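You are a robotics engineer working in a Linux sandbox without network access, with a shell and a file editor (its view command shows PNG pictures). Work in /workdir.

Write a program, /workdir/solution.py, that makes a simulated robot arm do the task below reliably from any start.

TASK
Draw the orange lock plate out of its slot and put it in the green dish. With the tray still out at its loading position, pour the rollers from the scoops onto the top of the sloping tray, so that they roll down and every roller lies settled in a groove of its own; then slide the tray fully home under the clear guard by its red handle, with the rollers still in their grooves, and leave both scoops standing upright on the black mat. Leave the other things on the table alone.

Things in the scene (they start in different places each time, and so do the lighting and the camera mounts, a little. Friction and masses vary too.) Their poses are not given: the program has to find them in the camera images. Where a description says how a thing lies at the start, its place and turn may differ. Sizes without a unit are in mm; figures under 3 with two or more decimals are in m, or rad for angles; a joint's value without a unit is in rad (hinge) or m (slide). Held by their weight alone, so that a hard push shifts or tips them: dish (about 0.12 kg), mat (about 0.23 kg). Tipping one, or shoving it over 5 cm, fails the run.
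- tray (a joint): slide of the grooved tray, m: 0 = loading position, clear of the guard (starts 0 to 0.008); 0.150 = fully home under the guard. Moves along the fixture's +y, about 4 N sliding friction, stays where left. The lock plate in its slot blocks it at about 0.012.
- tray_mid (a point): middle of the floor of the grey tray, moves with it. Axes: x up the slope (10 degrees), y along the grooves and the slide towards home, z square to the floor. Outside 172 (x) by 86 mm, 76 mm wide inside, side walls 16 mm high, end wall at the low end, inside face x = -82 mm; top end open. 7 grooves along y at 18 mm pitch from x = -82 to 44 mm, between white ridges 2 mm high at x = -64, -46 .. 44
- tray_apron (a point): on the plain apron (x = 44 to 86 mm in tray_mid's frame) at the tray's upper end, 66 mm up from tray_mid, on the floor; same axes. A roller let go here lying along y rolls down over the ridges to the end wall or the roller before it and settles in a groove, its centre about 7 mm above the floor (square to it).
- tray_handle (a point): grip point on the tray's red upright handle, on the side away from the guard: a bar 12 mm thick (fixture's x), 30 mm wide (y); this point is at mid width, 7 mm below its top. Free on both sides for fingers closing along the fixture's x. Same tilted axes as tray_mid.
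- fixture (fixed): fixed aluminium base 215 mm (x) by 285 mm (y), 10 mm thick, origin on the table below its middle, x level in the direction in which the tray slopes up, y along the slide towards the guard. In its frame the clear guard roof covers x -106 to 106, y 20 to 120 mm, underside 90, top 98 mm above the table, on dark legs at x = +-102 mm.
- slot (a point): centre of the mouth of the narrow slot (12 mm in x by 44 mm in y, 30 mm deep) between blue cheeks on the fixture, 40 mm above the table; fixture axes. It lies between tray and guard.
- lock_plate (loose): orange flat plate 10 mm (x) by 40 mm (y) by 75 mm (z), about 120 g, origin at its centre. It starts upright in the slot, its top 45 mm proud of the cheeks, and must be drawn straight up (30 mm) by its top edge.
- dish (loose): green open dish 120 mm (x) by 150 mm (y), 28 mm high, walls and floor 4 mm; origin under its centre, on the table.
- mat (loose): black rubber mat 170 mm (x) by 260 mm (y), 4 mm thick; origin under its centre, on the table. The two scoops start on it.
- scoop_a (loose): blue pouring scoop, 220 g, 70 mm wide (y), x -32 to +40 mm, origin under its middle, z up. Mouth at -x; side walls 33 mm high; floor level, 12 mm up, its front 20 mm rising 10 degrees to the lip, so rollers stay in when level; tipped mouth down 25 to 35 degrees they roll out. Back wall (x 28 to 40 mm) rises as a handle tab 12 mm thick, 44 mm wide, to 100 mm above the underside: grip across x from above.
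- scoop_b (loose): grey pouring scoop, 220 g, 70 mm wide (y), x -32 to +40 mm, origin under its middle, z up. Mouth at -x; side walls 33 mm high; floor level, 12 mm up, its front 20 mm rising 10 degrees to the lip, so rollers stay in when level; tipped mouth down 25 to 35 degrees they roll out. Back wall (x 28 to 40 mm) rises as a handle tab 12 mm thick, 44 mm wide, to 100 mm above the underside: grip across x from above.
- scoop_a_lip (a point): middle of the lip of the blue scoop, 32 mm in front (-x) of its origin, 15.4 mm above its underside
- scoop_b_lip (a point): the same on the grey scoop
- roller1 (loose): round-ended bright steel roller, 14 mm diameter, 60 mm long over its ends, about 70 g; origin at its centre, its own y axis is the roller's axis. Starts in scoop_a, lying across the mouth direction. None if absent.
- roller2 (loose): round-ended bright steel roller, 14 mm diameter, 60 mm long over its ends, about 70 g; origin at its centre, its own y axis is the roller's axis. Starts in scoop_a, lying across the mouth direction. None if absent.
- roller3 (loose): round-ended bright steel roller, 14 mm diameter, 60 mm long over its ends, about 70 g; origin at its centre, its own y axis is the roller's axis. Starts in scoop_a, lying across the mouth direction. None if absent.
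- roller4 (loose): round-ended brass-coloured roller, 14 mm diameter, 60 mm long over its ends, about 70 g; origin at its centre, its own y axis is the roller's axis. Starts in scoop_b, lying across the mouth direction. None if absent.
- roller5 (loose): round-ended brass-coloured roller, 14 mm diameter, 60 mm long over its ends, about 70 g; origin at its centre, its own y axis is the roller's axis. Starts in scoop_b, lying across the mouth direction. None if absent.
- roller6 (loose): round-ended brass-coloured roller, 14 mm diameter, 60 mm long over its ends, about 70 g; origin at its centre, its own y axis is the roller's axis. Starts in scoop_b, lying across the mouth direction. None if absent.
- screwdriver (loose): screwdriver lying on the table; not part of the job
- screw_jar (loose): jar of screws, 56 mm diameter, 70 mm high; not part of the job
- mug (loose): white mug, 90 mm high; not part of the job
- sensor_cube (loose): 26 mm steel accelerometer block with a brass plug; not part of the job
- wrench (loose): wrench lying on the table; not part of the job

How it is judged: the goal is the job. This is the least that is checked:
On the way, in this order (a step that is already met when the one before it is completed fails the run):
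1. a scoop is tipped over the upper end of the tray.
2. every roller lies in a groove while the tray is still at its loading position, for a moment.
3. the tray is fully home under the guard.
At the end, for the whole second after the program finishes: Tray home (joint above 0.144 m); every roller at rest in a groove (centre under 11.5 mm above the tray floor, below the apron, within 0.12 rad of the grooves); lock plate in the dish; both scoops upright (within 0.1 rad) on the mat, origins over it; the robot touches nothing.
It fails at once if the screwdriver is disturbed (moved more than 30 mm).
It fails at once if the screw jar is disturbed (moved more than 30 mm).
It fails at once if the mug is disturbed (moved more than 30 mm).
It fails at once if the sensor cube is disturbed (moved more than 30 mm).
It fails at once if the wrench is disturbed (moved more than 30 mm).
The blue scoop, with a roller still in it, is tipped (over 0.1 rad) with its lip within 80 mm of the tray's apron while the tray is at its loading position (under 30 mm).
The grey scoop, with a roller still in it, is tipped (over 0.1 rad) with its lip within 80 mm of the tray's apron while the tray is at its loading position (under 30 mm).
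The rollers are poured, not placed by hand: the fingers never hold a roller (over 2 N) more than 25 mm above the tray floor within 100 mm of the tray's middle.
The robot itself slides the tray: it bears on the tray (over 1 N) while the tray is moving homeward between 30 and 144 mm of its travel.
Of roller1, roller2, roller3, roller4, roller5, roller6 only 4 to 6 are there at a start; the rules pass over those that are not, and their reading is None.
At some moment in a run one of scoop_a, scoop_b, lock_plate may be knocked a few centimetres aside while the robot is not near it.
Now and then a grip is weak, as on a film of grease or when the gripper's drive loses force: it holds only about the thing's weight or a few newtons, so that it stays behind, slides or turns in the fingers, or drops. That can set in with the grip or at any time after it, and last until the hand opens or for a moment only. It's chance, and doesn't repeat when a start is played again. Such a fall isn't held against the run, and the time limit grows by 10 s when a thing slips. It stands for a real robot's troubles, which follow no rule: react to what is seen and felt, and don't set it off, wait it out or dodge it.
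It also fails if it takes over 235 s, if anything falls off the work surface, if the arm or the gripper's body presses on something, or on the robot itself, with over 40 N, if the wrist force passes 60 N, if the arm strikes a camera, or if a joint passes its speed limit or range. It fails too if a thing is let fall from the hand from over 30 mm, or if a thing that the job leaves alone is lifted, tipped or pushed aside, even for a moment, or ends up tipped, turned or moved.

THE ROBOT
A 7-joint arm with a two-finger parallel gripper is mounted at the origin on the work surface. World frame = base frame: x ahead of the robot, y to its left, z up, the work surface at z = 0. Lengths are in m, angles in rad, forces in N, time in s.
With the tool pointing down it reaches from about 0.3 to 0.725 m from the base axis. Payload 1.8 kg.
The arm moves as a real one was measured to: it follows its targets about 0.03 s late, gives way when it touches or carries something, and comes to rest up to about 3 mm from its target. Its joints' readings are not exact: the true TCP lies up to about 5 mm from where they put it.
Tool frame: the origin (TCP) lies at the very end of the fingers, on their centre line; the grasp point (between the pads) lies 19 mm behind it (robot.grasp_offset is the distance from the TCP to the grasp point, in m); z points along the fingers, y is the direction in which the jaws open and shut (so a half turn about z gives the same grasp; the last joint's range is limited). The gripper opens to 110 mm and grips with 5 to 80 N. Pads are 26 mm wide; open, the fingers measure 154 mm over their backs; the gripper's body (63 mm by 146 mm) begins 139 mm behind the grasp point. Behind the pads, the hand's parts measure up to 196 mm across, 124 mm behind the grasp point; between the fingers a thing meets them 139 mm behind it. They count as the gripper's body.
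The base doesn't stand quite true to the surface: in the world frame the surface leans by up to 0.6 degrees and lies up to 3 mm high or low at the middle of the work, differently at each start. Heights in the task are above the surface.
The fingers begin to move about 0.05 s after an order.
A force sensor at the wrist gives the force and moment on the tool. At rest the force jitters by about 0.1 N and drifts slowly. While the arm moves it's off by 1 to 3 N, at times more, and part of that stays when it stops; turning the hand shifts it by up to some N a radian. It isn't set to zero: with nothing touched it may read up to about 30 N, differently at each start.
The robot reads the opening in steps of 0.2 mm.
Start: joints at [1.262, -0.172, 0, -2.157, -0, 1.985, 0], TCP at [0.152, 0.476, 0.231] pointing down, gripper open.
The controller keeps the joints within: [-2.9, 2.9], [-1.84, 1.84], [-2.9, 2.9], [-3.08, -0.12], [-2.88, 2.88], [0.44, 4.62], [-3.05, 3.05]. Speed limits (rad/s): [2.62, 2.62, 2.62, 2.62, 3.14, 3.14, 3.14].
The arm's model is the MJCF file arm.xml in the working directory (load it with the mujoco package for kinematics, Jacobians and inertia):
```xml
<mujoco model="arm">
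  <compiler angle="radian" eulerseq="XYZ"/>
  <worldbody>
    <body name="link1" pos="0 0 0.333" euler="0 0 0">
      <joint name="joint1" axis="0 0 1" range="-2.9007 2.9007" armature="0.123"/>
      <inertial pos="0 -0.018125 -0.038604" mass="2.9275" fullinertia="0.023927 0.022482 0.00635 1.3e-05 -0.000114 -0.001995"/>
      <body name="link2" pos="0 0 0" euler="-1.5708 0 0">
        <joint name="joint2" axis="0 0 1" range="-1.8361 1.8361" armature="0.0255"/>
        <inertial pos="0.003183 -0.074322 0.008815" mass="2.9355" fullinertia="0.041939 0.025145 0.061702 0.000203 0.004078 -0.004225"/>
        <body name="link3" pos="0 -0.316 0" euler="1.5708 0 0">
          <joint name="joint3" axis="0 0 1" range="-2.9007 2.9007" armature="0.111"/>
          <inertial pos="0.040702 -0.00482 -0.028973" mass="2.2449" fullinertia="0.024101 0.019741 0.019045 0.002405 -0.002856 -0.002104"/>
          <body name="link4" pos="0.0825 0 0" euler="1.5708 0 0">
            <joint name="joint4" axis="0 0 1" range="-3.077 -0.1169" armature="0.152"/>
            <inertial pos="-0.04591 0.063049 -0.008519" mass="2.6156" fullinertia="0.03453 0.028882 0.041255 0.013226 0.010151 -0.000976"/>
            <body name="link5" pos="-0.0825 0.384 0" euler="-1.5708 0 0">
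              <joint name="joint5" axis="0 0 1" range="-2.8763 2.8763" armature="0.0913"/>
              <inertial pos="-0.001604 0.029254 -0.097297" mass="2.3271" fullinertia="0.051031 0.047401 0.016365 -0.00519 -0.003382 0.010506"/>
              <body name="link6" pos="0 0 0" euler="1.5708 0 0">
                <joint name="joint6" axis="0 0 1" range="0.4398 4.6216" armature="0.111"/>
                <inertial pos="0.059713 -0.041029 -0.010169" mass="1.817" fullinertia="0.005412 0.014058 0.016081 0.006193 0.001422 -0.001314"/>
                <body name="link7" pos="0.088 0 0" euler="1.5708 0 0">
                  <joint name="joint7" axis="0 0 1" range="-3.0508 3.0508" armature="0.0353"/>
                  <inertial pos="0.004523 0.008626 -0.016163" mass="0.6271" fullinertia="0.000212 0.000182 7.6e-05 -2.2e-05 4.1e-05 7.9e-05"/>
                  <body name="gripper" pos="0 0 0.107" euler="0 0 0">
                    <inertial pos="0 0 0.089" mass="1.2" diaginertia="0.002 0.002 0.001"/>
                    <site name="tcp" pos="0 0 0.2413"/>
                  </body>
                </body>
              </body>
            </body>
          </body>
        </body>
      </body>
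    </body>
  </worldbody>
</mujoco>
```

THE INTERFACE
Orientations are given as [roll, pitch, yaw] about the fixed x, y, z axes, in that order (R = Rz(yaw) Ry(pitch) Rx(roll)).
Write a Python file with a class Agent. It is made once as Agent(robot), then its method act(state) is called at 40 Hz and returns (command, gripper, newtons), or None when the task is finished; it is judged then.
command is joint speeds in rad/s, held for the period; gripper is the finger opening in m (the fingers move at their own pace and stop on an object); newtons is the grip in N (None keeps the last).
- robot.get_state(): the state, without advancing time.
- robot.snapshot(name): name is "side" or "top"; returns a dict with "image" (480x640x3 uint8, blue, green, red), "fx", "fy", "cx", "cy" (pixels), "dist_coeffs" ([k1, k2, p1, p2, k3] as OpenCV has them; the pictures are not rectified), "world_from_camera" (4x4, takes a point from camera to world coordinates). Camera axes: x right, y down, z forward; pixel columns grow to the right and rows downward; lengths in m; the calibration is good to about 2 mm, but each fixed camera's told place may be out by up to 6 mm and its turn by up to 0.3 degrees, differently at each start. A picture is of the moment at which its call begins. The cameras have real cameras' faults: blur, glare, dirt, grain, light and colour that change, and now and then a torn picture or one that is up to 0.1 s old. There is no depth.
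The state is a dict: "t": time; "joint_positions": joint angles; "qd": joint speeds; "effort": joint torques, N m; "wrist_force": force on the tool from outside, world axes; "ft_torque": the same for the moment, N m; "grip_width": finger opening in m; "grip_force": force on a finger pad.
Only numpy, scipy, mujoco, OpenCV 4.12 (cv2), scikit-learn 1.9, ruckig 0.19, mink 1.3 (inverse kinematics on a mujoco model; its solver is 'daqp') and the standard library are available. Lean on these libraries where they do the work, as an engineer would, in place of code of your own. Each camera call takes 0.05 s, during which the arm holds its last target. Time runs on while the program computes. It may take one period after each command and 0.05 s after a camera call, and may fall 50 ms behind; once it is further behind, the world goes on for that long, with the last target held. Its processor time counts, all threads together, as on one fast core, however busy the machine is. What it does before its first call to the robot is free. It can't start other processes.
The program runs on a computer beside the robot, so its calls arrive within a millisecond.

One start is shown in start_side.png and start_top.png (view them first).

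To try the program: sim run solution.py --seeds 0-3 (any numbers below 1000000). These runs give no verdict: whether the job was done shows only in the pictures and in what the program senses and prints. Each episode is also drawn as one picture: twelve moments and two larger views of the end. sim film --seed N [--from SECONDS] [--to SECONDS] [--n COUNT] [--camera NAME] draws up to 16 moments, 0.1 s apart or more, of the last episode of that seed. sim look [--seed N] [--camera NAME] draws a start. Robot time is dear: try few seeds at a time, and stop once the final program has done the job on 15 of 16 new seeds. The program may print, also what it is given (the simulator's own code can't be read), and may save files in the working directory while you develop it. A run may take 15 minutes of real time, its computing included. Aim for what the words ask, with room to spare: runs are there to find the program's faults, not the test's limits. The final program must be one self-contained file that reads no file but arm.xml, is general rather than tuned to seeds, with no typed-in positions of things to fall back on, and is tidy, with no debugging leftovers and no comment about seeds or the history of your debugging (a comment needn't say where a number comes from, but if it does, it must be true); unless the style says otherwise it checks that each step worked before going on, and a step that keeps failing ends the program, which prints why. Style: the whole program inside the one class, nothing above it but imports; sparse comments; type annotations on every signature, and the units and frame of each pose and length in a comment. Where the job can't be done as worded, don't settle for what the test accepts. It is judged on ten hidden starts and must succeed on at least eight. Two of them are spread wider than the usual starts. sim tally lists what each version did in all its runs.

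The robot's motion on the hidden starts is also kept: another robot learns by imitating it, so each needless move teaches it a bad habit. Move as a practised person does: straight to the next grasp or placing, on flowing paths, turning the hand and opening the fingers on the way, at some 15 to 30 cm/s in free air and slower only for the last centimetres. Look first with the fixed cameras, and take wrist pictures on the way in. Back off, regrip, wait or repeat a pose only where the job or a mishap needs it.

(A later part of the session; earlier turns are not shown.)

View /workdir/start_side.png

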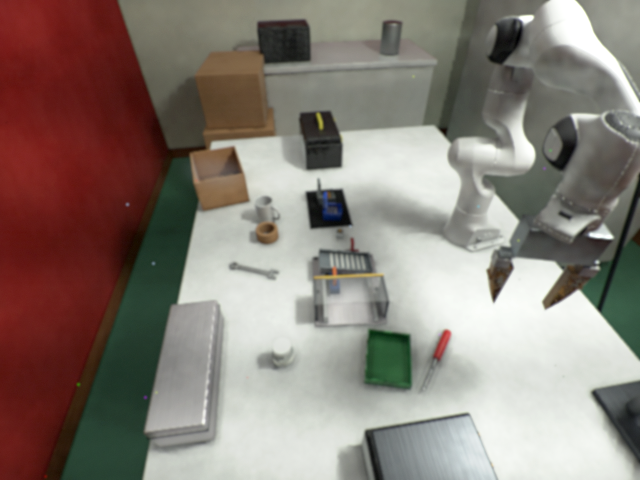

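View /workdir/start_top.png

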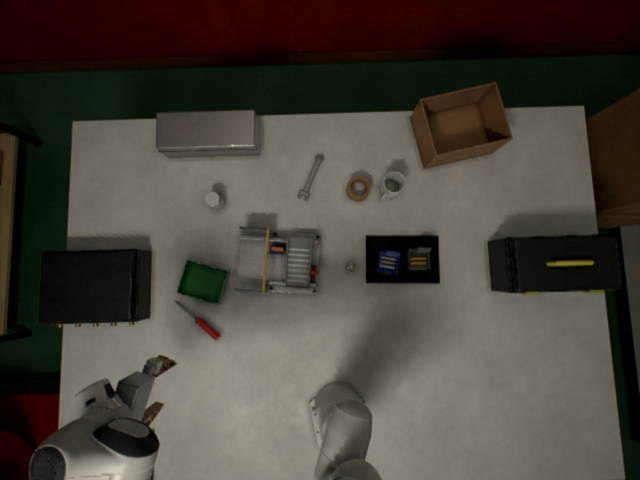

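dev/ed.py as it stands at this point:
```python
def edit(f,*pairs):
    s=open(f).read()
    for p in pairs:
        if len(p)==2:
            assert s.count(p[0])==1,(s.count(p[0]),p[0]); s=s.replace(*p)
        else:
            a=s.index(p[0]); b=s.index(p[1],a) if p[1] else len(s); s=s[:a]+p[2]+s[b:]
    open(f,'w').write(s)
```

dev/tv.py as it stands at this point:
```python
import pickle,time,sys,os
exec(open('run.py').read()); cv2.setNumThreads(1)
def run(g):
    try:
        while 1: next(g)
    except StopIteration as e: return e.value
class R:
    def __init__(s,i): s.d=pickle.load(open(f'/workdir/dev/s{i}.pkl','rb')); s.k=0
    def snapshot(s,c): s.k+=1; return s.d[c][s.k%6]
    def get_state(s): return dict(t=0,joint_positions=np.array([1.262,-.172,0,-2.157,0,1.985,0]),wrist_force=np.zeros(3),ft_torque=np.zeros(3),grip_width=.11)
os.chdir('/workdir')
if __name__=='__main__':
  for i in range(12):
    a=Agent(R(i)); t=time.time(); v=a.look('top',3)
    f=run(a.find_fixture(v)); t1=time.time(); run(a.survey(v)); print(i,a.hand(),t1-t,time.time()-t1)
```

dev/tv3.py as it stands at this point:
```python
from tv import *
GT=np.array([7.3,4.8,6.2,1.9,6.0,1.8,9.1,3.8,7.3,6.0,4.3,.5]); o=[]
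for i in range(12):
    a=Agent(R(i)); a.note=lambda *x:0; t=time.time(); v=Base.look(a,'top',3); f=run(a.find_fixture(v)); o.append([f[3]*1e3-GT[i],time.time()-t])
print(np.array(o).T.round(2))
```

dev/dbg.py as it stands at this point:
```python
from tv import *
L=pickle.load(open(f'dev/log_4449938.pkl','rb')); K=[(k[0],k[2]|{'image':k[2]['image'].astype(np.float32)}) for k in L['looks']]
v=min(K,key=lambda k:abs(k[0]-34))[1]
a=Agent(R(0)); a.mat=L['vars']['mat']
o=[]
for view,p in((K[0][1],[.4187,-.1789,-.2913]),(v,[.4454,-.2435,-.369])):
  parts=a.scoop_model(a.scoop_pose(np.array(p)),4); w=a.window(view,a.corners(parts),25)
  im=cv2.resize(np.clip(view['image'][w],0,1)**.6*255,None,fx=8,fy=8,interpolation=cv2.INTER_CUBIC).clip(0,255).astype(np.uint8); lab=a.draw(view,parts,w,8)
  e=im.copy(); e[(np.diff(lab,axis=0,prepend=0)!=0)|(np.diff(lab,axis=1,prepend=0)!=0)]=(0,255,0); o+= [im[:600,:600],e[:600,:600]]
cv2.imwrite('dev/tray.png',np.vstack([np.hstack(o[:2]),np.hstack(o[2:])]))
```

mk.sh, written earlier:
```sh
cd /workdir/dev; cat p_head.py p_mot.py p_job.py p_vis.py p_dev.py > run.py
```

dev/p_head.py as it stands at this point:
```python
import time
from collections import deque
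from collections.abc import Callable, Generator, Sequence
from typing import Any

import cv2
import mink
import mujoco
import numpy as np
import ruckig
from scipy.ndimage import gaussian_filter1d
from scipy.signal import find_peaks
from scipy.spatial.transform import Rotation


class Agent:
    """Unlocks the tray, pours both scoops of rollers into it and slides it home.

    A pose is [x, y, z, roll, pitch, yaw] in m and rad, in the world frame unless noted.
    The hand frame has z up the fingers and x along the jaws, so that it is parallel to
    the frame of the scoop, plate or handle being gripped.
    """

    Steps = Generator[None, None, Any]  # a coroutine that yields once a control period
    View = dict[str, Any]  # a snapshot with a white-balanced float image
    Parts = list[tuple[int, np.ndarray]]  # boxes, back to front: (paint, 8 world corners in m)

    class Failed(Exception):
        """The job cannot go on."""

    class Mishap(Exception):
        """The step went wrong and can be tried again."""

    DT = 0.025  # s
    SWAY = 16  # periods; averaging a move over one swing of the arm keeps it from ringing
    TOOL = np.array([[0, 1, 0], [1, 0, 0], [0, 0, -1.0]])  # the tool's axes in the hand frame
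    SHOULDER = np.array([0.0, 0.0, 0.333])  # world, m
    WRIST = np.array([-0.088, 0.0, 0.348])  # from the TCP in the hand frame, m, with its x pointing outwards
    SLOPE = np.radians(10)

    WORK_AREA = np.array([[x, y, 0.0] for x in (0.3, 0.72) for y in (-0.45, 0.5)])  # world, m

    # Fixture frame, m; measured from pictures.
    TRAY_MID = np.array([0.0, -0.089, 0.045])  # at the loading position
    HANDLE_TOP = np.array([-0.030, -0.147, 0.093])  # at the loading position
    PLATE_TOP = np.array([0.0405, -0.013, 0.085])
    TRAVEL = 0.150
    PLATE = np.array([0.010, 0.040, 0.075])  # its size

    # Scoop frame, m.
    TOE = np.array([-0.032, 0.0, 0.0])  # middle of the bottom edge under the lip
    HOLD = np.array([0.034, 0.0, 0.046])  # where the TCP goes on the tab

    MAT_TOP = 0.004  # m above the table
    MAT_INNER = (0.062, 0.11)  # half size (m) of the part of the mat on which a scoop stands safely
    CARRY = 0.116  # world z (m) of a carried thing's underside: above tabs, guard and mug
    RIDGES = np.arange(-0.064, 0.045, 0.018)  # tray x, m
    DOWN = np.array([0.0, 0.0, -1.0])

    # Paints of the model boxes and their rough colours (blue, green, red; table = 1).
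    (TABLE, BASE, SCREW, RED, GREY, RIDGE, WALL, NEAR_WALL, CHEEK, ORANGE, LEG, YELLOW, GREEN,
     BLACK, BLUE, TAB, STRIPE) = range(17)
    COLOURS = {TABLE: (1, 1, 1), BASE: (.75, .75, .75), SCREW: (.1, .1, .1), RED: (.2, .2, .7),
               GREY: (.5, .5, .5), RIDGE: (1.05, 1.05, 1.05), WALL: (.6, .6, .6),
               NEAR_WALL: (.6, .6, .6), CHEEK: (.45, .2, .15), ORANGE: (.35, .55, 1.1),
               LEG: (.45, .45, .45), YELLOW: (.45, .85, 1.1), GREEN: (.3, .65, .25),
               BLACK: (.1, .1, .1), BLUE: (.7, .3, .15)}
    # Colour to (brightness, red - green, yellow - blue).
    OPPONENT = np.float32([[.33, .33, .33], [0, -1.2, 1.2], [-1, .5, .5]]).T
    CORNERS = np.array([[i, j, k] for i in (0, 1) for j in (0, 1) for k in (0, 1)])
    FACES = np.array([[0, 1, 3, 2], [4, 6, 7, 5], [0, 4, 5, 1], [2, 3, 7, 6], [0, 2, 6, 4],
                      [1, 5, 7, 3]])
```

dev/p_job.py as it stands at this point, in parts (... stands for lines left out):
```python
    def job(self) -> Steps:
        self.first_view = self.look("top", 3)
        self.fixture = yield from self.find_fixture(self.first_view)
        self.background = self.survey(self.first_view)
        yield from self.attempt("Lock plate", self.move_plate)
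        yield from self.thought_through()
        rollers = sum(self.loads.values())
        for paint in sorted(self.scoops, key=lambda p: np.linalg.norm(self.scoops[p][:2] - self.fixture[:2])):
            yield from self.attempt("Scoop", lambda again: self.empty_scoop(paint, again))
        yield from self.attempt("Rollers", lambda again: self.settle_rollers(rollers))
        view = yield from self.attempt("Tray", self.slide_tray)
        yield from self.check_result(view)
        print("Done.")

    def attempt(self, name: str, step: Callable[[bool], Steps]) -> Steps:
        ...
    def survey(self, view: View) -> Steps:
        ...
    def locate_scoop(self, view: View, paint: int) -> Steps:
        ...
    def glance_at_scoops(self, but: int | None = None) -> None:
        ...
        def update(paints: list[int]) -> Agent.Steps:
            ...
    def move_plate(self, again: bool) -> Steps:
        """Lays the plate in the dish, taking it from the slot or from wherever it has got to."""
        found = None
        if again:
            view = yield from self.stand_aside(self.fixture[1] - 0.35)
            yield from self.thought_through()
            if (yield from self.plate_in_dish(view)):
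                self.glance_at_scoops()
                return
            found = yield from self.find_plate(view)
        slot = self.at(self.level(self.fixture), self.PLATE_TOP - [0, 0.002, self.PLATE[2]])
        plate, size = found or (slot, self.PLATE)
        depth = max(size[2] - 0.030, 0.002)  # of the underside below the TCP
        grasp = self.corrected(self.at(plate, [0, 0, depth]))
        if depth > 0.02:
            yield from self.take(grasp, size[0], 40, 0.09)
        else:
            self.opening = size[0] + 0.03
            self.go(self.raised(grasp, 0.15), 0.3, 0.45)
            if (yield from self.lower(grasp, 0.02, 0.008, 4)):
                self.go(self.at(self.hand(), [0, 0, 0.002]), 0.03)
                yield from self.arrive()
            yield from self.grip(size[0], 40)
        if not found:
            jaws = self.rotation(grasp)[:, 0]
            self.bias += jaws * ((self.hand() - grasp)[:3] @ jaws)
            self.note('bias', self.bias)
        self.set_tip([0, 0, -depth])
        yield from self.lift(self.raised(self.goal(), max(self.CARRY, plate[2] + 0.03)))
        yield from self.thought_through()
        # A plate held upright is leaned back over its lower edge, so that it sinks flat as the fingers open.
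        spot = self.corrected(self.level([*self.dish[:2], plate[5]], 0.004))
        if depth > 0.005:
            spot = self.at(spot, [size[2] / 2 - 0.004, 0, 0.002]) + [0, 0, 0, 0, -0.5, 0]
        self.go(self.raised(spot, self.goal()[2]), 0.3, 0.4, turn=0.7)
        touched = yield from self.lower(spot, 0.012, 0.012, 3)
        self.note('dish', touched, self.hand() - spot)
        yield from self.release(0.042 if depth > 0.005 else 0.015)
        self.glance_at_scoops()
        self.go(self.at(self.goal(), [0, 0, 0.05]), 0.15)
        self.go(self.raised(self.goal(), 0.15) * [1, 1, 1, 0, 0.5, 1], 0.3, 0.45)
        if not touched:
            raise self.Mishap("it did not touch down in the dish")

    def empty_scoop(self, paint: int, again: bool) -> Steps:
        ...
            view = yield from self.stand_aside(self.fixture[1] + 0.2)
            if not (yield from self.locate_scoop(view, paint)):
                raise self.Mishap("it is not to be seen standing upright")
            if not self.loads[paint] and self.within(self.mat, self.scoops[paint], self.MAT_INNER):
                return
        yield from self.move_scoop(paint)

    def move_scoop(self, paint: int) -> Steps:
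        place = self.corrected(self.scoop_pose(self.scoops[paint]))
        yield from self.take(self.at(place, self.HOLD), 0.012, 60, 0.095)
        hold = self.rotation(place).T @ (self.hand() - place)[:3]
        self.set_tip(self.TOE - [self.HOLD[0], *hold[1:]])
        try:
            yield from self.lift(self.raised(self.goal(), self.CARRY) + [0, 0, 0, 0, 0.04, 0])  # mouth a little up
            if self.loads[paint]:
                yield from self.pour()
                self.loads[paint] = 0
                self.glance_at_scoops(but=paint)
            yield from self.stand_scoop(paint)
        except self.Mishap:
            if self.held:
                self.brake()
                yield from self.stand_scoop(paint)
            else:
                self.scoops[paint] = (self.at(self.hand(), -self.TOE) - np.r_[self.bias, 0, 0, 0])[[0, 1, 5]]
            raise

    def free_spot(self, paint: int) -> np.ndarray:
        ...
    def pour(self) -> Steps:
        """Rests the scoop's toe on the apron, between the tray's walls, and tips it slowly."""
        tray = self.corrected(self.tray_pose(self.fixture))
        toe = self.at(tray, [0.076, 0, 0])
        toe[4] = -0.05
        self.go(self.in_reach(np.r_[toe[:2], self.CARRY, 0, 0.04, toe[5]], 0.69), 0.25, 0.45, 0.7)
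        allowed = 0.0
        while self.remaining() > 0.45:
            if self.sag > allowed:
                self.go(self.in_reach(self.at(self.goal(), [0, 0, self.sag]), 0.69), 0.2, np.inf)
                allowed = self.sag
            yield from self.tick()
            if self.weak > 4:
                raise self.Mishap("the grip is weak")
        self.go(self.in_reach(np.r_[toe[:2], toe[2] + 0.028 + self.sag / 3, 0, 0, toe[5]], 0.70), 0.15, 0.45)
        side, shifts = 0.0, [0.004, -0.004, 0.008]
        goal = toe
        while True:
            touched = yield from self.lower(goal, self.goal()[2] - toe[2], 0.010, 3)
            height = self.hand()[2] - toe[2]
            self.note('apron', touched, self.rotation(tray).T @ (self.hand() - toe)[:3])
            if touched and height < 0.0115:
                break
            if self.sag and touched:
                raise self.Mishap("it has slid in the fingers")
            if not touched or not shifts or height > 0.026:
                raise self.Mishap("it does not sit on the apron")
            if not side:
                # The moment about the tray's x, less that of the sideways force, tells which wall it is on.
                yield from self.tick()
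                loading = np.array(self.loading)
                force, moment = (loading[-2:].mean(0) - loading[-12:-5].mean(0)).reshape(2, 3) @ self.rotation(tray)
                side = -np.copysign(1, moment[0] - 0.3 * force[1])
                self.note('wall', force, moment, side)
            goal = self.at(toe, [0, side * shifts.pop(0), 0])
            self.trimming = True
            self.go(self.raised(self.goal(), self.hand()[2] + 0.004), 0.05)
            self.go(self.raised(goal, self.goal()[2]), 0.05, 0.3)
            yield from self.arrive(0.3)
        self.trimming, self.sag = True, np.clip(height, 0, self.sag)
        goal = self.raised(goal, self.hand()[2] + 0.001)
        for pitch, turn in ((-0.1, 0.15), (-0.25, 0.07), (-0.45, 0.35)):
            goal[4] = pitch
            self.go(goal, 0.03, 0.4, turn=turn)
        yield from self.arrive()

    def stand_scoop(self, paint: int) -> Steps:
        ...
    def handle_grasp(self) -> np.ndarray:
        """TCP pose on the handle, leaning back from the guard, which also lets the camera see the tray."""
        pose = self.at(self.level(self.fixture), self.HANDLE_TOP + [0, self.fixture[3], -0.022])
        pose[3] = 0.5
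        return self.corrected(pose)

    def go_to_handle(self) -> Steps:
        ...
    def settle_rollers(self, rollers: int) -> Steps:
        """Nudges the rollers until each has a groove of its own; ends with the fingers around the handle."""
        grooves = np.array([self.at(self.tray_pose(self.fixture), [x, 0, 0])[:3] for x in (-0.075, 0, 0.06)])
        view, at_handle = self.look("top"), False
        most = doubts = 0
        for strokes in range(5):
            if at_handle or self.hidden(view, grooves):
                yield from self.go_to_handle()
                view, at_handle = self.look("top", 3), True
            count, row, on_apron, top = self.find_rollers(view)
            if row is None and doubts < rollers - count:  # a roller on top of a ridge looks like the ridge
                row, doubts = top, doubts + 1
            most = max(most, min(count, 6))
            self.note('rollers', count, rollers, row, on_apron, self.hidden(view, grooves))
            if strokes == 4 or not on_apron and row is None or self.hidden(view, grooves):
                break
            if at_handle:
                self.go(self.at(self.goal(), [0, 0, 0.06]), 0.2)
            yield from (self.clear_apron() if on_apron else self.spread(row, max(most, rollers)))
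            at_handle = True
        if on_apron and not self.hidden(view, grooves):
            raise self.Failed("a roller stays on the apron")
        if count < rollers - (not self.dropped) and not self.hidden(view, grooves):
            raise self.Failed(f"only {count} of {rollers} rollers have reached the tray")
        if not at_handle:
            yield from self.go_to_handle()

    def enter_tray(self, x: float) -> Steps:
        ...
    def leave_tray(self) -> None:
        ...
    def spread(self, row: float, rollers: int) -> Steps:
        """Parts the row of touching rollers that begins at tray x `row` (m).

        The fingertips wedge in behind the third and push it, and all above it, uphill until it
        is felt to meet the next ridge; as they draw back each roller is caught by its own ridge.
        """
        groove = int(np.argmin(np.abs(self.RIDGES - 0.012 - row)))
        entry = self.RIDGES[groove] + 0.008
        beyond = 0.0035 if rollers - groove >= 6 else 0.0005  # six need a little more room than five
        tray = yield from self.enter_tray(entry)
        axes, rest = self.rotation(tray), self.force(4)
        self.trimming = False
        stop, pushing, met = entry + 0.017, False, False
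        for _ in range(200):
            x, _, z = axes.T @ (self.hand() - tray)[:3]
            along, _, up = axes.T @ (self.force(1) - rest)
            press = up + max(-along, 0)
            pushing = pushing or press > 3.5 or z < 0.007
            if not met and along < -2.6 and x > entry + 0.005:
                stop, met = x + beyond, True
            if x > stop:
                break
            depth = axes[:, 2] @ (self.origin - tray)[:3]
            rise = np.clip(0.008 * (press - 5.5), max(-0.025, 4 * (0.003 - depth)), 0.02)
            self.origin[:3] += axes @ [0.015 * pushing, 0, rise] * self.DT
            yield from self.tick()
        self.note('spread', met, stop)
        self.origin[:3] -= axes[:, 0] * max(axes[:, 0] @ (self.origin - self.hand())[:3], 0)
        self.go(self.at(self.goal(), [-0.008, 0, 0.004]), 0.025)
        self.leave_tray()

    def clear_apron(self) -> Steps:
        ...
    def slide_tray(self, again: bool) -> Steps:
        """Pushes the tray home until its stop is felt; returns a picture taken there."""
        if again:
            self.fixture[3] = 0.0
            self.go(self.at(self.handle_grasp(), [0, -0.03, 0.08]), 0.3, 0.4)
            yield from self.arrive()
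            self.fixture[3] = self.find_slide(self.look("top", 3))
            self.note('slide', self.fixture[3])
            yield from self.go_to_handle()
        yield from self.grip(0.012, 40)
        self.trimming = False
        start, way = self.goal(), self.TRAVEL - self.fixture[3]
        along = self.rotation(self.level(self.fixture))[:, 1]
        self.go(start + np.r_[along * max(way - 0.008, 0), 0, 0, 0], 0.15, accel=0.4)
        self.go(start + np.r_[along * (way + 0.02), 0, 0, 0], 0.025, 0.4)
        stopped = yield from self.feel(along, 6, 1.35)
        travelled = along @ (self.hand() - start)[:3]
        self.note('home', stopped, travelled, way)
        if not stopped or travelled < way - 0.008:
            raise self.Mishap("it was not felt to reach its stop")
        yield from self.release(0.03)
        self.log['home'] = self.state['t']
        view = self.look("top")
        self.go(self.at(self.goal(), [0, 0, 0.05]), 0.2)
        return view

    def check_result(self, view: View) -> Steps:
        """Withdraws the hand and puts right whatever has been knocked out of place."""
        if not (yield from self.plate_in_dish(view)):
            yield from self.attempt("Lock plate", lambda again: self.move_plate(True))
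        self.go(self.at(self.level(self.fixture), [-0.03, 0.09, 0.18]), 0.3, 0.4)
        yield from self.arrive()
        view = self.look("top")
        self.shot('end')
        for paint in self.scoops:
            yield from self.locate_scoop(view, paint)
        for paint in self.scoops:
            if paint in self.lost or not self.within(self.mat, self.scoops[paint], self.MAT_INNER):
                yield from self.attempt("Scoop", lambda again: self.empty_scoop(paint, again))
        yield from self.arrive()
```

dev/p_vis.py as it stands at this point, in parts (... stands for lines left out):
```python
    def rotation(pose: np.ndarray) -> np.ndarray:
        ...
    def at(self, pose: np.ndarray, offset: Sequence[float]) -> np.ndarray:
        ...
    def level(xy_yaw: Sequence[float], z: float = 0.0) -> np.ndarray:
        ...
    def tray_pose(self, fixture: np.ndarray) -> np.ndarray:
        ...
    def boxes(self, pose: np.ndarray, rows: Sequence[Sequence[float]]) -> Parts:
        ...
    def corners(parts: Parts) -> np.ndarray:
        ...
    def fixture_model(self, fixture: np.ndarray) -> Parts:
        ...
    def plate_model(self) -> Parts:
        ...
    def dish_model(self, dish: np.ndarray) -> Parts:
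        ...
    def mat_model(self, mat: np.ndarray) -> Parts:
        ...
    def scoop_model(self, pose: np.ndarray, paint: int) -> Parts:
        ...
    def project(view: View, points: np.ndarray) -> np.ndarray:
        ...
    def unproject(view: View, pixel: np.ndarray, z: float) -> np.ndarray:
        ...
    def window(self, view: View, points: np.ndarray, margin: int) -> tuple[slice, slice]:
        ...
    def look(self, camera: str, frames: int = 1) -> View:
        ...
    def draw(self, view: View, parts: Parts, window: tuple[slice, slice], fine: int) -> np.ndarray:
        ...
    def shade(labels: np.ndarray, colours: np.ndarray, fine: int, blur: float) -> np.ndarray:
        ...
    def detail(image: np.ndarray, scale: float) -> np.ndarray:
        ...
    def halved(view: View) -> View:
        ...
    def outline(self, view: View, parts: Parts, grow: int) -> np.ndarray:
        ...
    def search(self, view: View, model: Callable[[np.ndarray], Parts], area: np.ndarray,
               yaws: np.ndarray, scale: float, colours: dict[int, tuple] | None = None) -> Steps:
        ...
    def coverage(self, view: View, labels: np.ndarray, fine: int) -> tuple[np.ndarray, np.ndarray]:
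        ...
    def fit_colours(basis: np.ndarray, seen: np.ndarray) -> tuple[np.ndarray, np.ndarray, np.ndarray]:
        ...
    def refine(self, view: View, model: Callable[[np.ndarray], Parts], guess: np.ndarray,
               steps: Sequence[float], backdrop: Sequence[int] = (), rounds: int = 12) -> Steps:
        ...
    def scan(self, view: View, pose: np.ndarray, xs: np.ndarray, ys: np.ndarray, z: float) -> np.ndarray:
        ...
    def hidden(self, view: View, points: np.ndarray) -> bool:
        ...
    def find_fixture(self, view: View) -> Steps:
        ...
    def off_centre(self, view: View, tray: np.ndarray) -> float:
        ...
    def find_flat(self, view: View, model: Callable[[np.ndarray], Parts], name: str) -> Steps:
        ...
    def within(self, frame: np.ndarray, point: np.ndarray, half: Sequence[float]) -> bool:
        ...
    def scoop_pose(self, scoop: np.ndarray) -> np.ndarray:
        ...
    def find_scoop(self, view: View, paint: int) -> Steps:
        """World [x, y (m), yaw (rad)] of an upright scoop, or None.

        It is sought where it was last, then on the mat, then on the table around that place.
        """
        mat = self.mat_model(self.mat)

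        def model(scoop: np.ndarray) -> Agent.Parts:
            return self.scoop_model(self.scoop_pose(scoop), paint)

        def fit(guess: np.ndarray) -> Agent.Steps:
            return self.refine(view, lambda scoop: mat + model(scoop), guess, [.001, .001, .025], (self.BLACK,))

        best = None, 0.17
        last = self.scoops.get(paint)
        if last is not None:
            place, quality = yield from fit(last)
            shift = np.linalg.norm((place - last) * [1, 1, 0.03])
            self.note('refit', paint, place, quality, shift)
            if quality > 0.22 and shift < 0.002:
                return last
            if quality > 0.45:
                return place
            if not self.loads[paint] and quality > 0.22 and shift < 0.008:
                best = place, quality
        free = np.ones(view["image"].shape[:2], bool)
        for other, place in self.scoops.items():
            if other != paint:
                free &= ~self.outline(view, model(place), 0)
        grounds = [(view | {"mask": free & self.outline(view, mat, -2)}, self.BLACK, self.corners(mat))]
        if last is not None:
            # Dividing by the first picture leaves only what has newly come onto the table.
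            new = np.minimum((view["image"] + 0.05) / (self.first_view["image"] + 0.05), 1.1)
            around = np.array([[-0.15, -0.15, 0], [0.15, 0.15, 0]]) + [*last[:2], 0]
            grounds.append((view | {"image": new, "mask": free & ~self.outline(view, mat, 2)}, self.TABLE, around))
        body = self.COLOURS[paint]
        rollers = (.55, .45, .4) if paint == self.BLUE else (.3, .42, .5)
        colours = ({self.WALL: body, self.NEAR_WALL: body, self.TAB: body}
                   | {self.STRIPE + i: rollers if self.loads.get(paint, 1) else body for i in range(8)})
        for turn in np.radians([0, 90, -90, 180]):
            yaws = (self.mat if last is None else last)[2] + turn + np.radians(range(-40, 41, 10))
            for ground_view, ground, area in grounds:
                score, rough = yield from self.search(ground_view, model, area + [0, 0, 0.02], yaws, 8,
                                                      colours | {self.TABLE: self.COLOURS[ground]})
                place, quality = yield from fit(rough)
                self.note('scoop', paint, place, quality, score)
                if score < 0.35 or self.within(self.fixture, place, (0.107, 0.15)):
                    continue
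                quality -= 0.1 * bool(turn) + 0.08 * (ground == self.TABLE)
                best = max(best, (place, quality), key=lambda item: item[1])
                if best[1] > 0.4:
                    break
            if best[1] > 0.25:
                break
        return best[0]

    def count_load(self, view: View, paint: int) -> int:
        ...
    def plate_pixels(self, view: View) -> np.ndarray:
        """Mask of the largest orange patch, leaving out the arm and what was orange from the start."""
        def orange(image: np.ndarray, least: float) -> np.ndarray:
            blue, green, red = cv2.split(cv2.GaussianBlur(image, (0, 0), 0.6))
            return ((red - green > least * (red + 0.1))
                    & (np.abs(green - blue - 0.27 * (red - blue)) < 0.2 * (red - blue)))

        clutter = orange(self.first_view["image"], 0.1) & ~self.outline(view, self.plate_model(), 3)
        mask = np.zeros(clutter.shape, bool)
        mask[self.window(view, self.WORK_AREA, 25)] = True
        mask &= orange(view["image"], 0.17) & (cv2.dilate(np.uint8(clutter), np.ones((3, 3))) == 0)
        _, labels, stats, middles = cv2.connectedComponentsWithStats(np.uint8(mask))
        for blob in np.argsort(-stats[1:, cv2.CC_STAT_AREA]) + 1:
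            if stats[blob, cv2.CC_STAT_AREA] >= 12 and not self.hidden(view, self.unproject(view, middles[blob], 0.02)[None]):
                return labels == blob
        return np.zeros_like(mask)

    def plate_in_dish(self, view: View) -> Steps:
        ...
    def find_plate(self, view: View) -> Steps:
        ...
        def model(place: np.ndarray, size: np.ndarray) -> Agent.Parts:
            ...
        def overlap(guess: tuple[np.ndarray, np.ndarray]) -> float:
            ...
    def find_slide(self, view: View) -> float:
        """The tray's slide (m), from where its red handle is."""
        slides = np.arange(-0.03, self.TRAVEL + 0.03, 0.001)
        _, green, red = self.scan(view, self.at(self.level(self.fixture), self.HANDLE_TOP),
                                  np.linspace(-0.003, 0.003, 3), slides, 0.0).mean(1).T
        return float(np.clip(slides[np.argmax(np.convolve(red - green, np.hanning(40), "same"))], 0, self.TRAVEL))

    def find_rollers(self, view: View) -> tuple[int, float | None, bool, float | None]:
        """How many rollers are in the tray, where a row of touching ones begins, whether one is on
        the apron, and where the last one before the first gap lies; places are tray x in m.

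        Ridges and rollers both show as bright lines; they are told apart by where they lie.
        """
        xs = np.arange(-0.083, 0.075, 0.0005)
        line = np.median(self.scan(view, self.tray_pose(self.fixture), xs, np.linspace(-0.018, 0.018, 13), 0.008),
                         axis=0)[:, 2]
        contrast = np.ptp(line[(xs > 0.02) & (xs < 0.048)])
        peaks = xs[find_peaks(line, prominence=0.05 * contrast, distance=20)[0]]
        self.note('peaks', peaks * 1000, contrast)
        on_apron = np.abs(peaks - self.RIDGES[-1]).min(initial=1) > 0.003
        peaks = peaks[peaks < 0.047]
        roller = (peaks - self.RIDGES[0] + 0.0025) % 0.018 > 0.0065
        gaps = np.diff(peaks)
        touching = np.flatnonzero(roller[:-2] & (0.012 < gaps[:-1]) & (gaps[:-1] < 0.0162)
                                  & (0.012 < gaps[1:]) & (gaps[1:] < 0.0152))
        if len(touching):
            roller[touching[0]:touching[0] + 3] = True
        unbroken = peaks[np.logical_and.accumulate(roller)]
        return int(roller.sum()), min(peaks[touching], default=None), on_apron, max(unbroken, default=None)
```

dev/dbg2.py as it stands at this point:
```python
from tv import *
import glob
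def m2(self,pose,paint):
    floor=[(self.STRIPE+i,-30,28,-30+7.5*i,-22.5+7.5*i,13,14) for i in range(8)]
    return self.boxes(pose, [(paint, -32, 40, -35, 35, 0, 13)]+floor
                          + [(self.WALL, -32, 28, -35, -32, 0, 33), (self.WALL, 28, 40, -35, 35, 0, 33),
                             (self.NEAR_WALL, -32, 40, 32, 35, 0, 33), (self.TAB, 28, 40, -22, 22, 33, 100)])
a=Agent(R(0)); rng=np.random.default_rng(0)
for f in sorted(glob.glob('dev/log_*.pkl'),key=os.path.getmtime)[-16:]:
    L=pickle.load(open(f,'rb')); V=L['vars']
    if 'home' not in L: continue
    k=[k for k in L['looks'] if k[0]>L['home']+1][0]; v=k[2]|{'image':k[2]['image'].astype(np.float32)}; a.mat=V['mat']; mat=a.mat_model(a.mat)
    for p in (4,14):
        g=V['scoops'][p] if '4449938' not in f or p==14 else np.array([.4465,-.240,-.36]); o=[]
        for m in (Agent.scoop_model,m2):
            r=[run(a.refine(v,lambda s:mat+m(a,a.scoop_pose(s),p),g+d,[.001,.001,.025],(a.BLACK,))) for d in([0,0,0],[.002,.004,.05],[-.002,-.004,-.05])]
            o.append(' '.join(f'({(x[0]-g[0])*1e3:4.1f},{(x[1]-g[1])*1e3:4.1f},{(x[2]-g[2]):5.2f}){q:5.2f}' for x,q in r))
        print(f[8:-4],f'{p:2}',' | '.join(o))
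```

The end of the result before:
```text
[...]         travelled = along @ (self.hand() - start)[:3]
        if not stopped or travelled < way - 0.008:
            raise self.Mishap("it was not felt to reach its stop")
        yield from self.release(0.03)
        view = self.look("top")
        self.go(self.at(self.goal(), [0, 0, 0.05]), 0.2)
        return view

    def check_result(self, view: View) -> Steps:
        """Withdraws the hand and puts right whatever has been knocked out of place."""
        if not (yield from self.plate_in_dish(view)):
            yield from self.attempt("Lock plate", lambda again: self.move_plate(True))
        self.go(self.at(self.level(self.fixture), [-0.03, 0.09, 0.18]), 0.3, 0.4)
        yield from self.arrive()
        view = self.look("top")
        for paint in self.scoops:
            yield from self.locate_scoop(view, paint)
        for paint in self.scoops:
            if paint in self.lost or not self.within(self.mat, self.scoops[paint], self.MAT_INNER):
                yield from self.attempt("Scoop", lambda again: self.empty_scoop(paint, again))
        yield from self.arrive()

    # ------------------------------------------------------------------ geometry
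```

```bash
cd /workdir/dev; python - <<'E'
from ed import edit
edit('p_head.py',("from typing","from functools import partial\nfrom typing"),
("    A pose is [x, y, z, roll, pitch, yaw] in m and rad, in the world frame unless noted.\n","    Lengths are in m, angles in rad and forces in N. A pose is [x, y, z, roll, pitch, yaw] in the\n    world frame; an offset given to `at` is in the frame of the pose that it moves.\n"),
("for x in (0.3, 0.72) for y in (-0.45, 0.5)])  # world, m","for x in (0.28, 0.74) for y in (-0.48, 0.54)])  # world, m"),
("    SLOPE = np.radians(10)","    SLOPE = np.radians(10)  # of the tray"))
edit('p_job.py',
('self.attempt("Scoop", lambda again: self.empty_scoop(paint, again))\n        yield from self.attempt("Rollers"','self.attempt("Scoop", partial(self.empty_scoop, paint))\n        yield from self.attempt("Rollers"'),
('lambda again: self.empty_scoop(paint, again))','partial(self.empty_scoop, paint))'),
("self.feel(along, 6, 1.35)","self.feel(along, 10 if again else 6, 1.35)"),
("  # of the underside below the TCP","  # m from the TCP down to the plate's underside"),
("        if not found:\n            jaws","        if not found:  # the slot has centred the hand, which shows how far the camera is out\n            jaws"),
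("    def move_scoop(self, paint: int) -> Steps:\n","    def move_scoop(self, paint: int) -> Steps:\n        \"\"\"Takes the scoop by its tab; if a mishap leaves it in the hand, it is stood on the mat again.\"\"\"\n"),
("(self.hand() - place)[:3]\n","(self.hand() - place)[:3]  # the TCP in the scoop's frame, m\n"),
("        side, shifts = 0.0, [0.004, -0.004, 0.008]\n","        side, shifts = 0.0, [0.004, -0.004, 0.008]  # tray y (m) to try after landing on a wall\n"),
("        allowed = 0.0\n","        allowed = 0.0  # m of sag for which the path has been raised\n"),
("        for pitch, turn in ((-0.1, 0.15), (-0.25, 0.07), (-0.45, 0.35)):\n","        for pitch, turn in ((-0.1, 0.15), (-0.25, 0.07), (-0.45, 0.35)):  # rad, rad/s; slowest while they roll out\n"),
('"""TCP pose on the handle,','"""World TCP pose on the handle,'),
("        most = doubts = 0\n","        if not at_handle:\n            yield from self.go_to_handle()\n\n    def enter",'''        most = doubts = 0
        for strokes in range(5):
            if at_handle or self.hidden(view, grooves):
                yield from self.go_to_handle()
                view, at_handle = self.look("top", 3), True
            if self.hidden(view, grooves):
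                print("The arm hides the tray, so the rollers cannot be checked.")
                count, row, on_apron = rollers, None if strokes else self.RIDGES[0] - 0.011, False
            else:
                count, row, on_apron, top = self.find_rollers(view, rollers)
                if row is None and doubts < rollers - count:  # a roller on top of a ridge looks like the ridge
                    row, doubts = top, doubts + 1
            most = max(most, min(count, 6))
            if row is None and not on_apron:
                break
            if strokes == 4:
                raise self.Failed("the rollers do not settle in grooves of their own")
            if at_handle:
                self.go(self.at(self.goal(), [0, 0, 0.06]), 0.2)
            yield from (self.clear_apron() if on_apron else self.spread(row, max(most, rollers)))
            at_handle = True
        if count < rollers - (not self.dropped):  # the count in the scoops can be one too high
            raise self.Failed(f"only {count} of {rollers} rollers have reached the tray")
'''),
("        stop, pushing, met = entry + 0.017, False, False\n","        stop, pushing, met = entry + 0.017, False, False  # places (m) and forces (N) below are in the tray's frame\n"),
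)
edit('p_vis.py',("def find_rollers(self, view: View)","def find_rollers(self, view: View, expected: int)"),
("(gaps[1:] < 0.0152))","(gaps[1:] < 0.0152) & (np.cumsum(roller)[:-2] < expected))"),
("""            if stats[blob, cv2.CC_STAT_AREA] >= 12 and not self.hidden(view, self.unproject(view, middles[blob], 0.02)[None]):
""","""            point = self.unproject(view, middles[blob], 0.02)
            if stats[blob, cv2.CC_STAT_AREA] >= 12 and not self.hidden(view, point[None]):
"""))
E
sh mk.sh; cat > tv3.py <<'E'
from tv import *
import glob
for f in sorted(glob.glob('dev/log_*.pkl'),key=os.path.getmtime):
    L=pickle.load(open(f,'rb')); V=L['vars']
    if not L.get('looks'): continue
    v=L['looks'][0][2]; v=v|{'image':v['image'].astype(np.float32)}
    a=Agent(R(0)); o=[]; a.note=lambda *x:o.append(round(x[-1],2)) if x[0] in('flat','fixture') else 0; a.first_view=v
    a.fixture=run(a.find_fixture(v)); run(a.survey(v)); print(f[8:-4],o,np.abs(a.fixture[:3]-V['fixture'][:3]).max().round(4),np.abs(a.mat-V['mat']).max().round(4),np.abs(a.dish-V['dish'])[:2].max().round(4),list(a.loads.values()))
print(a.unproject(v,np.array([0,240.]),0),a.unproject(v,np.array([639,240.]),0),a.unproject(v,np.array([320,0.]),0))
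E
python tv3.py
```

```text
4399003 [0.65, 0.77, 0.83] 0.0017 0.0007 0.0002 [np.int64(3), np.int64(3)]
4483685 [0.5, 0.76, 0.76] 0.001 0.0029 0.0001 [np.int64(3), np.int64(3)]
4428080 [0.61, 0.73, 0.8] 0.0002 0.0025 0.0004 [np.int64(3), np.int64(3)]
4408869 [0.67, 0.78, 0.8] 0.0003 0.0017 0.0001 [np.int64(3), np.int64(3)]
4389993 [0.58, 0.85, 0.74] 0.0004 0.0022 0.0001 [np.int64(3), np.int64(1)]
4765400 [0.62, 0.8, 0.8] 0.0005 0.0029 0.0005 [np.int64(3), np.int64(1)]
4408323 [0.73, 0.74, 0.81] 0.0005 0.0016 0.0002 [np.int64(3), np.int64(3)]
4217354 [0.65, 0.85, 0.87] 0.001 0.0012 0.0 [np.int64(3), np.int64(2)]
4327810 [0.69, 0.81, 0.74] 0.0005 0.0 0.0 [np.int64(2), np.int64(2)]
4668896 [0.57, 0.84, 0.72] 0.0 0.0018 0.0004 [np.int64(3), np.int64(2)]
4759346 [0.65, 0.85, 0.72] 0.0002 0.0005 0.0003 [np.int64(3), np.int64(3)]
4493541 [0.65, 0.82, 0.81] 0.0004 0.0004 0.0001 [np.int64(2), np.int64(3)]
4721597 [0.53, 0.69, 0.85] 0.0002 0.0003 0.0001 [np.int64(3), np.int64(1)]
4561198 [0.59, 0.82, 0.79] 0.0002 0.0045 0.0014 [np.int64(2), np.int64(2)]
4358547 [0.57, 0.85, 0.81] 0.0001 0.0018 0.0089 [np.int64(3), np.int64(2)]
4434582 [0.58, 0.9, 0.66] 0.0001 0.0015 0.0033 [np.int64(3), np.int64(3)]
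4410011 [0.62, 0.83, 0.72] 0.0001 0.0007 0.0001 [np.int64(2), np.int64(3)]
4659504 [0.67, 0.76, 0.82] 0.0022 0.0015 0.0003 [np.int64(2), np.int64(3)]
4572225 [0.59, 0.87, 0.81] 0.0005 0.0007 0.0028 [np.int64(2), np.int64(3)]
4421669 [0.57, 0.84, 0.68] 0.0008 0.0013 0.0044 [np.int64(3), np.int64(2)]
4400660 [0.62, 0.77, 0.81] 0.0011 0.0014 0.0031 [np.int64(3), np.int64(3)]
4556505 [0.61, 0.88, 0.74] 0.0009 0.0005 0.0043 [np.int64(1), np.int64(3)]
4734104 [0.56, 0.79, 0.78] 0.0005 0.0 0.0001 [np.int64(3), np.int64(2)]
4692270 [0.61, 0.88, 0.78] 0.0001 0.0006 0.0019 [np.int64(3), np.int64(2)]
4449938 [0.53, 0.65, 0.81] 0.0007 0.0013 0.0004 [np.int64(3), np.int64(3)]
4336482 [0.56, 0.79, 0.82] 0.0001 0.0003 0.0007 [np.int64(3), np.int64(2)]
4477110 [0.56, 0.83, 0.77] 0.0005 0.0001 0.0003 [np.int64(1), np.int64(3)]
4490177 [0.5, 0.82, 0.81] 0.0005 0.0002 0.0039 [np.int64(2), np.int64(2)]
[0.5054 1.1872 0.    ] [ 0.5453 -1.1201  0.    ] [1.4398 0.0644 0.    ]
```

```bash
cd /workdir/dev; cat > dbg.py <<'E'
from tv import *
L=pickle.load(open(f'dev/log_4421669.pkl','rb')); v=L['looks'][0][2]; v=v|{'image':v['image'].astype(np.float32)}
a=Agent(R(0)); a.first_view=v; a.note=print; a.fixture=run(a.find_fixture(v)); run(a.survey(v))
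o=[]; mat=a.mat_model(a.mat)
for p in (a.scoops[4],np.array([.4628,-.4272,-.1947]),):
  parts=a.scoop_model(a.scoop_pose(np.array(p)),4); w=a.window(v,a.corners(parts),25)
  im=cv2.resize(np.clip(v['image'][w],0,1)**.6*255,None,fx=8,fy=8,interpolation=cv2.INTER_CUBIC).clip(0,255).astype(np.uint8); lab=a.draw(v,parts,w,8)
  e=im.copy(); e[(np.diff(lab,axis=0,prepend=0)!=0)|(np.diff(lab,axis=1,prepend=0)!=0)]=(0,255,0); o+= [im[:600,:600],e[:600,:600]]
cv2.imwrite('dev/tray.png',np.vstack([np.hstack(o[:2]),np.hstack(o[2:])]))
for dx in(-.004,0,.004):
  for dy in(-.004,0,.004): print(dx,dy,run(a.refine(v,lambda s:mat+a.scoop_model(a.scoop_pose(s),4),a.scoops[4]+[dx,dy,0],[.001,.001,.025],(a.BLACK,))))
E
python dbg.py
```

View /workdir/dev/tray.png

```text
fixture [ 0.574   0.0678 -0.1346  0.0042] 0.5568579791469548 0.571835994720459
flat [ 0.4557  0.4301 -0.2396] 0.8417751789093018
flat [ 0.4352 -0.3707 -0.0079] 0.6831903457641602
scoop 14 [ 0.4623 -0.3185  0.0707] 0.4971016852384734 0.6355103850364685
load [0.95 1.   0.95]
scoop 4 [ 0.4602 -0.4259 -0.1864] 0.44460798867076357 0.45784792304039
load [0.47 0.75 1.  ]
loads {14: np.int64(3), 4: np.int64(2)}
-0.004 -0.004 (array([ 0.4571, -0.4272, -0.1921]), np.float64(0.3934933353382787))
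-0.004 0 (array([ 0.4562, -0.427 , -0.197 ]), np.float64(0.3732131089580286))
-0.004 0.004 (array([ 0.4569, -0.4213, -0.1987]), np.float64(0.35245287046196805))
0 -0.004 (array([ 0.4606, -0.4275, -0.2063]), np.float64(0.434849854500861))
0 0 (array([ 0.4602, -0.4258, -0.187 ]), np.float64(0.44721603862394477))
0 0.004 (array([ 0.4604, -0.4218, -0.1939]), np.float64(0.4615277278057297))
0.004 -0.004 (array([ 0.4644, -0.4288, -0.2031]), np.float64(0.39548391357671564))
0.004 0 (array([ 0.4637, -0.4282, -0.2002]), np.float64(0.41287025623049944))
0.004 0.004 (array([ 0.4634, -0.4224, -0.2105]), np.float64(0.41980330403313615))
```

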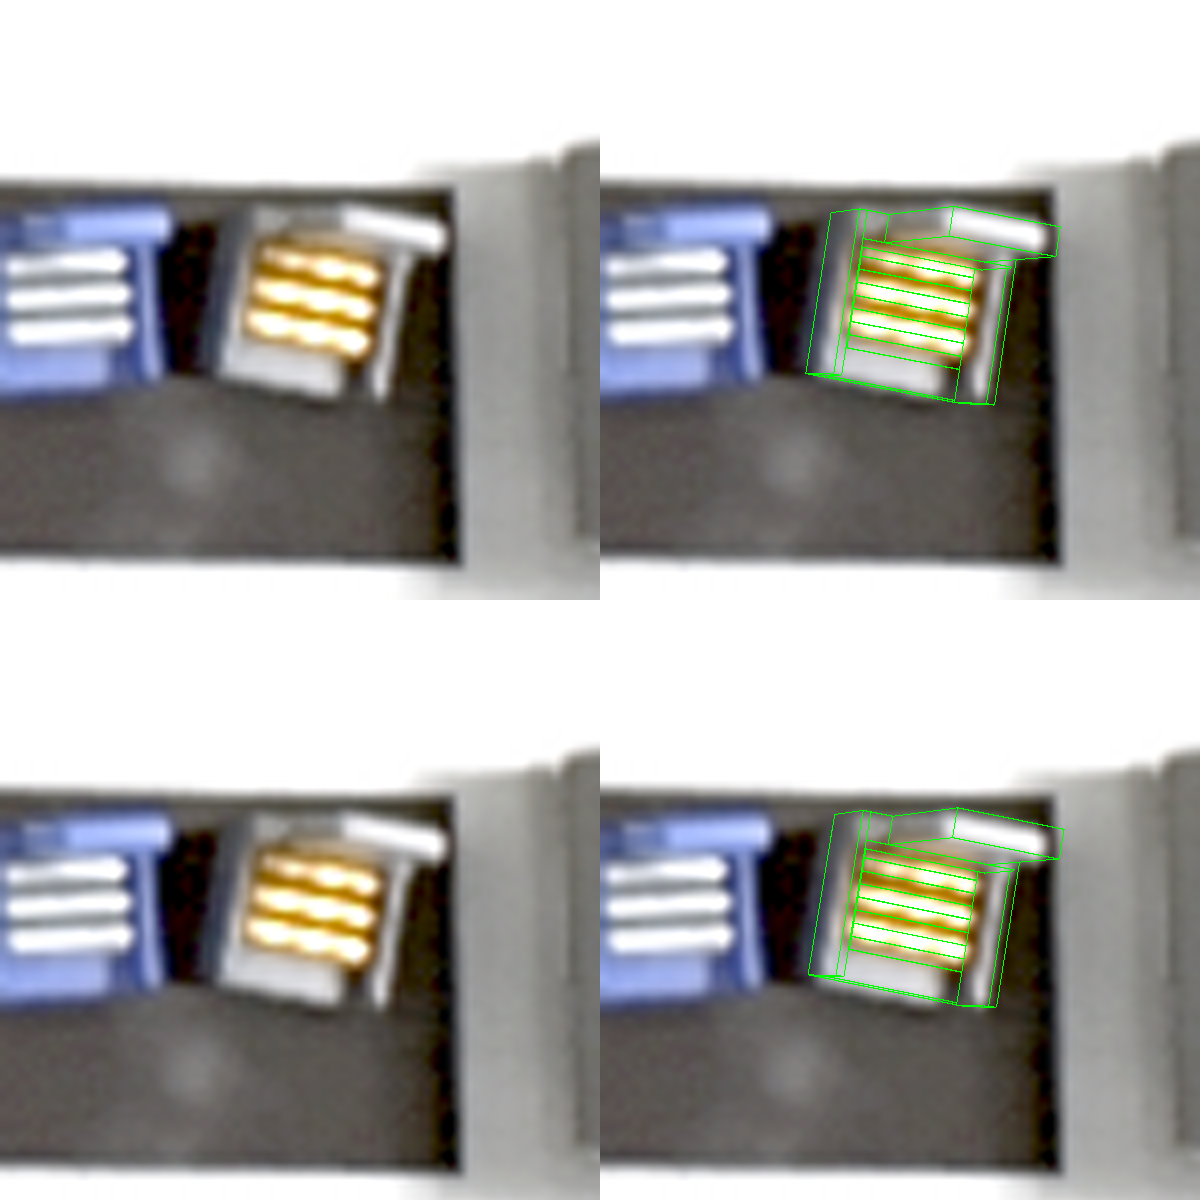

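```bash
cd /workdir/dev; python - <<'E'
from ed import edit
edit('p_vis.py',("        return best[0]\n","""        if best[0] is None:
            return None
        fits = []
        for side in (0, -0.004, 0.004):  # scoop y, m; a fit can lock onto the wrong edge of a side wall
            fits.append((yield from fit(self.at(self.level(best[0]), [0, side, 0])[[0, 1, 5]])))
        self.note('sides', [(round(float(f[0][1] - best[0][1]) * 1e3, 1), round(float(f[1]), 2)) for f in fits])
        return max(fits, key=lambda item: item[1])[0]
"""))
E
sh mk.sh; sed -i "s/o.append(round(x\[-1\],2)) if x\[0\] in('flat','fixture')/o.append(x[-1]) if x[0] in('sides',)/; s/print(f\[8:-4\],o,.*list(a.loads.values()))/print(f[8:-4],o,[int(n) for n in a.loads.values()])/" tv3.py; python tv3.py
```

```text
4399003 [[(-0.0, 0.55), (-0.1, 0.55), (0.1, 0.55)], [(0.1, 0.55), (-3.9, 0.5), (0.2, 0.56)]] [3, 3]
4483685 [[(0.0, 0.68), (-0.1, 0.68), (0.2, 0.68)], [(-0.0, 0.67), (-0.0, 0.67), (0.0, 0.67)]] [3, 3]
4428080 [[(0.0, 0.62), (0.1, 0.63), (0.3, 0.62)], [(0.0, 0.59), (-0.0, 0.59), (0.0, 0.59)]] [3, 3]
4408869 [[(0.0, 0.61), (0.0, 0.62), (0.1, 0.62)], [(0.0, 0.59), (-0.1, 0.59), (0.0, 0.58)]] [3, 3]
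4389993 [[(0.1, 0.66), (-0.0, 0.66), (0.0, 0.66)], [(0.0, 0.67), (-0.0, 0.67), (0.0, 0.67)]] [3, 1]
4765400 [[(0.1, 0.59), (-0.1, 0.59), (0.2, 0.59)], [(-0.1, 0.61), (-0.1, 0.6), (0.2, 0.61)]] [3, 1]
4408323 [[(0.0, 0.66), (-0.0, 0.66), (0.1, 0.64)], [(0.0, 0.65), (0.0, 0.65), (0.1, 0.65)]] [3, 3]
4217354 [[(0.0, 0.62), (-0.1, 0.62), (0.0, 0.62)], [(0.0, 0.61), (-0.1, 0.61), (-0.0, 0.61)]] [3, 2]
4327810 [[(0.0, 0.65), (-0.1, 0.65), (0.1, 0.65)], [(-0.0, 0.65), (-0.1, 0.66), (0.1, 0.66)]] [2, 2]
4668896 [[(0.0, 0.57), (-0.0, 0.57), (0.2, 0.57)], [(0.0, 0.54), (0.1, 0.54), (0.1, 0.54)]] [3, 2]
4759346 [[(0.0, 0.65), (-0.0, 0.66), (0.1, 0.65)], [(0.0, 0.68), (0.0, 0.69), (0.0, 0.69)]] [3, 3]
4493541 [[(0.1, 0.58), (0.1, 0.58), (0.1, 0.58)], [(0.0, 0.52), (0.0, 0.52), (0.0, 0.52)]] [2, 3]
4721597 [[(0.0, 0.59), (0.0, 0.59), (0.0, 0.59)], [(-0.0, 0.49), (-3.9, 0.46), (0.1, 0.49)]] [3, 1]
4561198 [[(0.0, 0.62), (-0.0, 0.63), (0.1, 0.63)], [(0.1, 0.51), (0.0, 0.51), (0.1, 0.52)]] [2, 2]
4358547 [[(0.0, 0.57), (-0.1, 0.57), (0.1, 0.57)], [(-0.0, 0.53), (-0.1, 0.53), (0.0, 0.53)]] [3, 2]
4434582 [[(0.0, 0.44), (-0.3, 0.44), (0.2, 0.44)], [(0.0, 0.56), (0.0, 0.55), (0.1, 0.55)]] [3, 3]
4410011 [[(0.0, 0.68), (0.0, 0.68), (0.1, 0.68)], [(0.0, 0.7), (0.0, 0.69), (0.1, 0.7)]] [2, 3]
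4659504 [[(-0.0, 0.67), (-0.0, 0.67), (0.0, 0.67)], [(-0.0, 0.66), (-0.0, 0.67), (-0.0, 0.66)]] [2, 3]
4572225 [[(0.0, 0.49), (-0.0, 0.49), (0.3, 0.49)], [(0.0, 0.58), (-0.1, 0.58), (0.1, 0.58)]] [2, 3]
4421669 [[(0.1, 0.5), (-1.4, 0.5), (1.8, 0.51)], [(0.1, 0.45), (-0.4, 0.45), (4.0, 0.46)]] [3, 2]
4400660 [[(-0.0, 0.63), (-0.1, 0.63), (0.1, 0.63)], [(0.0, 0.59), (0.0, 0.59), (0.2, 0.59)]] [3, 3]
4556505 [[(0.0, 0.61), (0.0, 0.61), (0.0, 0.61)], [(0.0, 0.58), (-0.1, 0.58), (0.1, 0.58)]] [1, 3]
4734104 [[(-0.0, 0.6), (-0.0, 0.6), (0.0, 0.6)], [(0.0, 0.53), (0.0, 0.53), (0.1, 0.53)]] [3, 2]
4692270 [[(0.0, 0.67), (0.0, 0.67), (0.1, 0.67)], [(-0.0, 0.65), (-0.1, 0.65), (-0.0, 0.66)]] [3, 2]
4449938 [[(0.0, 0.6), (-0.0, 0.61), (0.1, 0.61)], [(0.0, 0.58), (-0.2, 0.58), (0.2, 0.58)]] [3, 3]
4336482 [[(0.0, 0.55), (-0.1, 0.56), (-0.0, 0.56)], [(0.0, 0.6), (0.0, 0.6), (0.1, 0.6)]] [3, 2]
4477110 [[(-0.0, 0.5), (-0.1, 0.5), (-0.0, 0.5)], [(0.0, 0.42), (0.0, 0.42), (0.2, 0.41)]] [1, 3]
4490177 [[(0.0, 0.59), (-0.0, 0.59), (0.1, 0.6)], [(-0.0, 0.53), (-0.0, 0.53), (0.1, 0.53)]] [2, 2]
[0.5054 1.1872 0.    ] [ 0.5453 -1.1201  0.    ] [1.4398 0.0644 0.    ]
```

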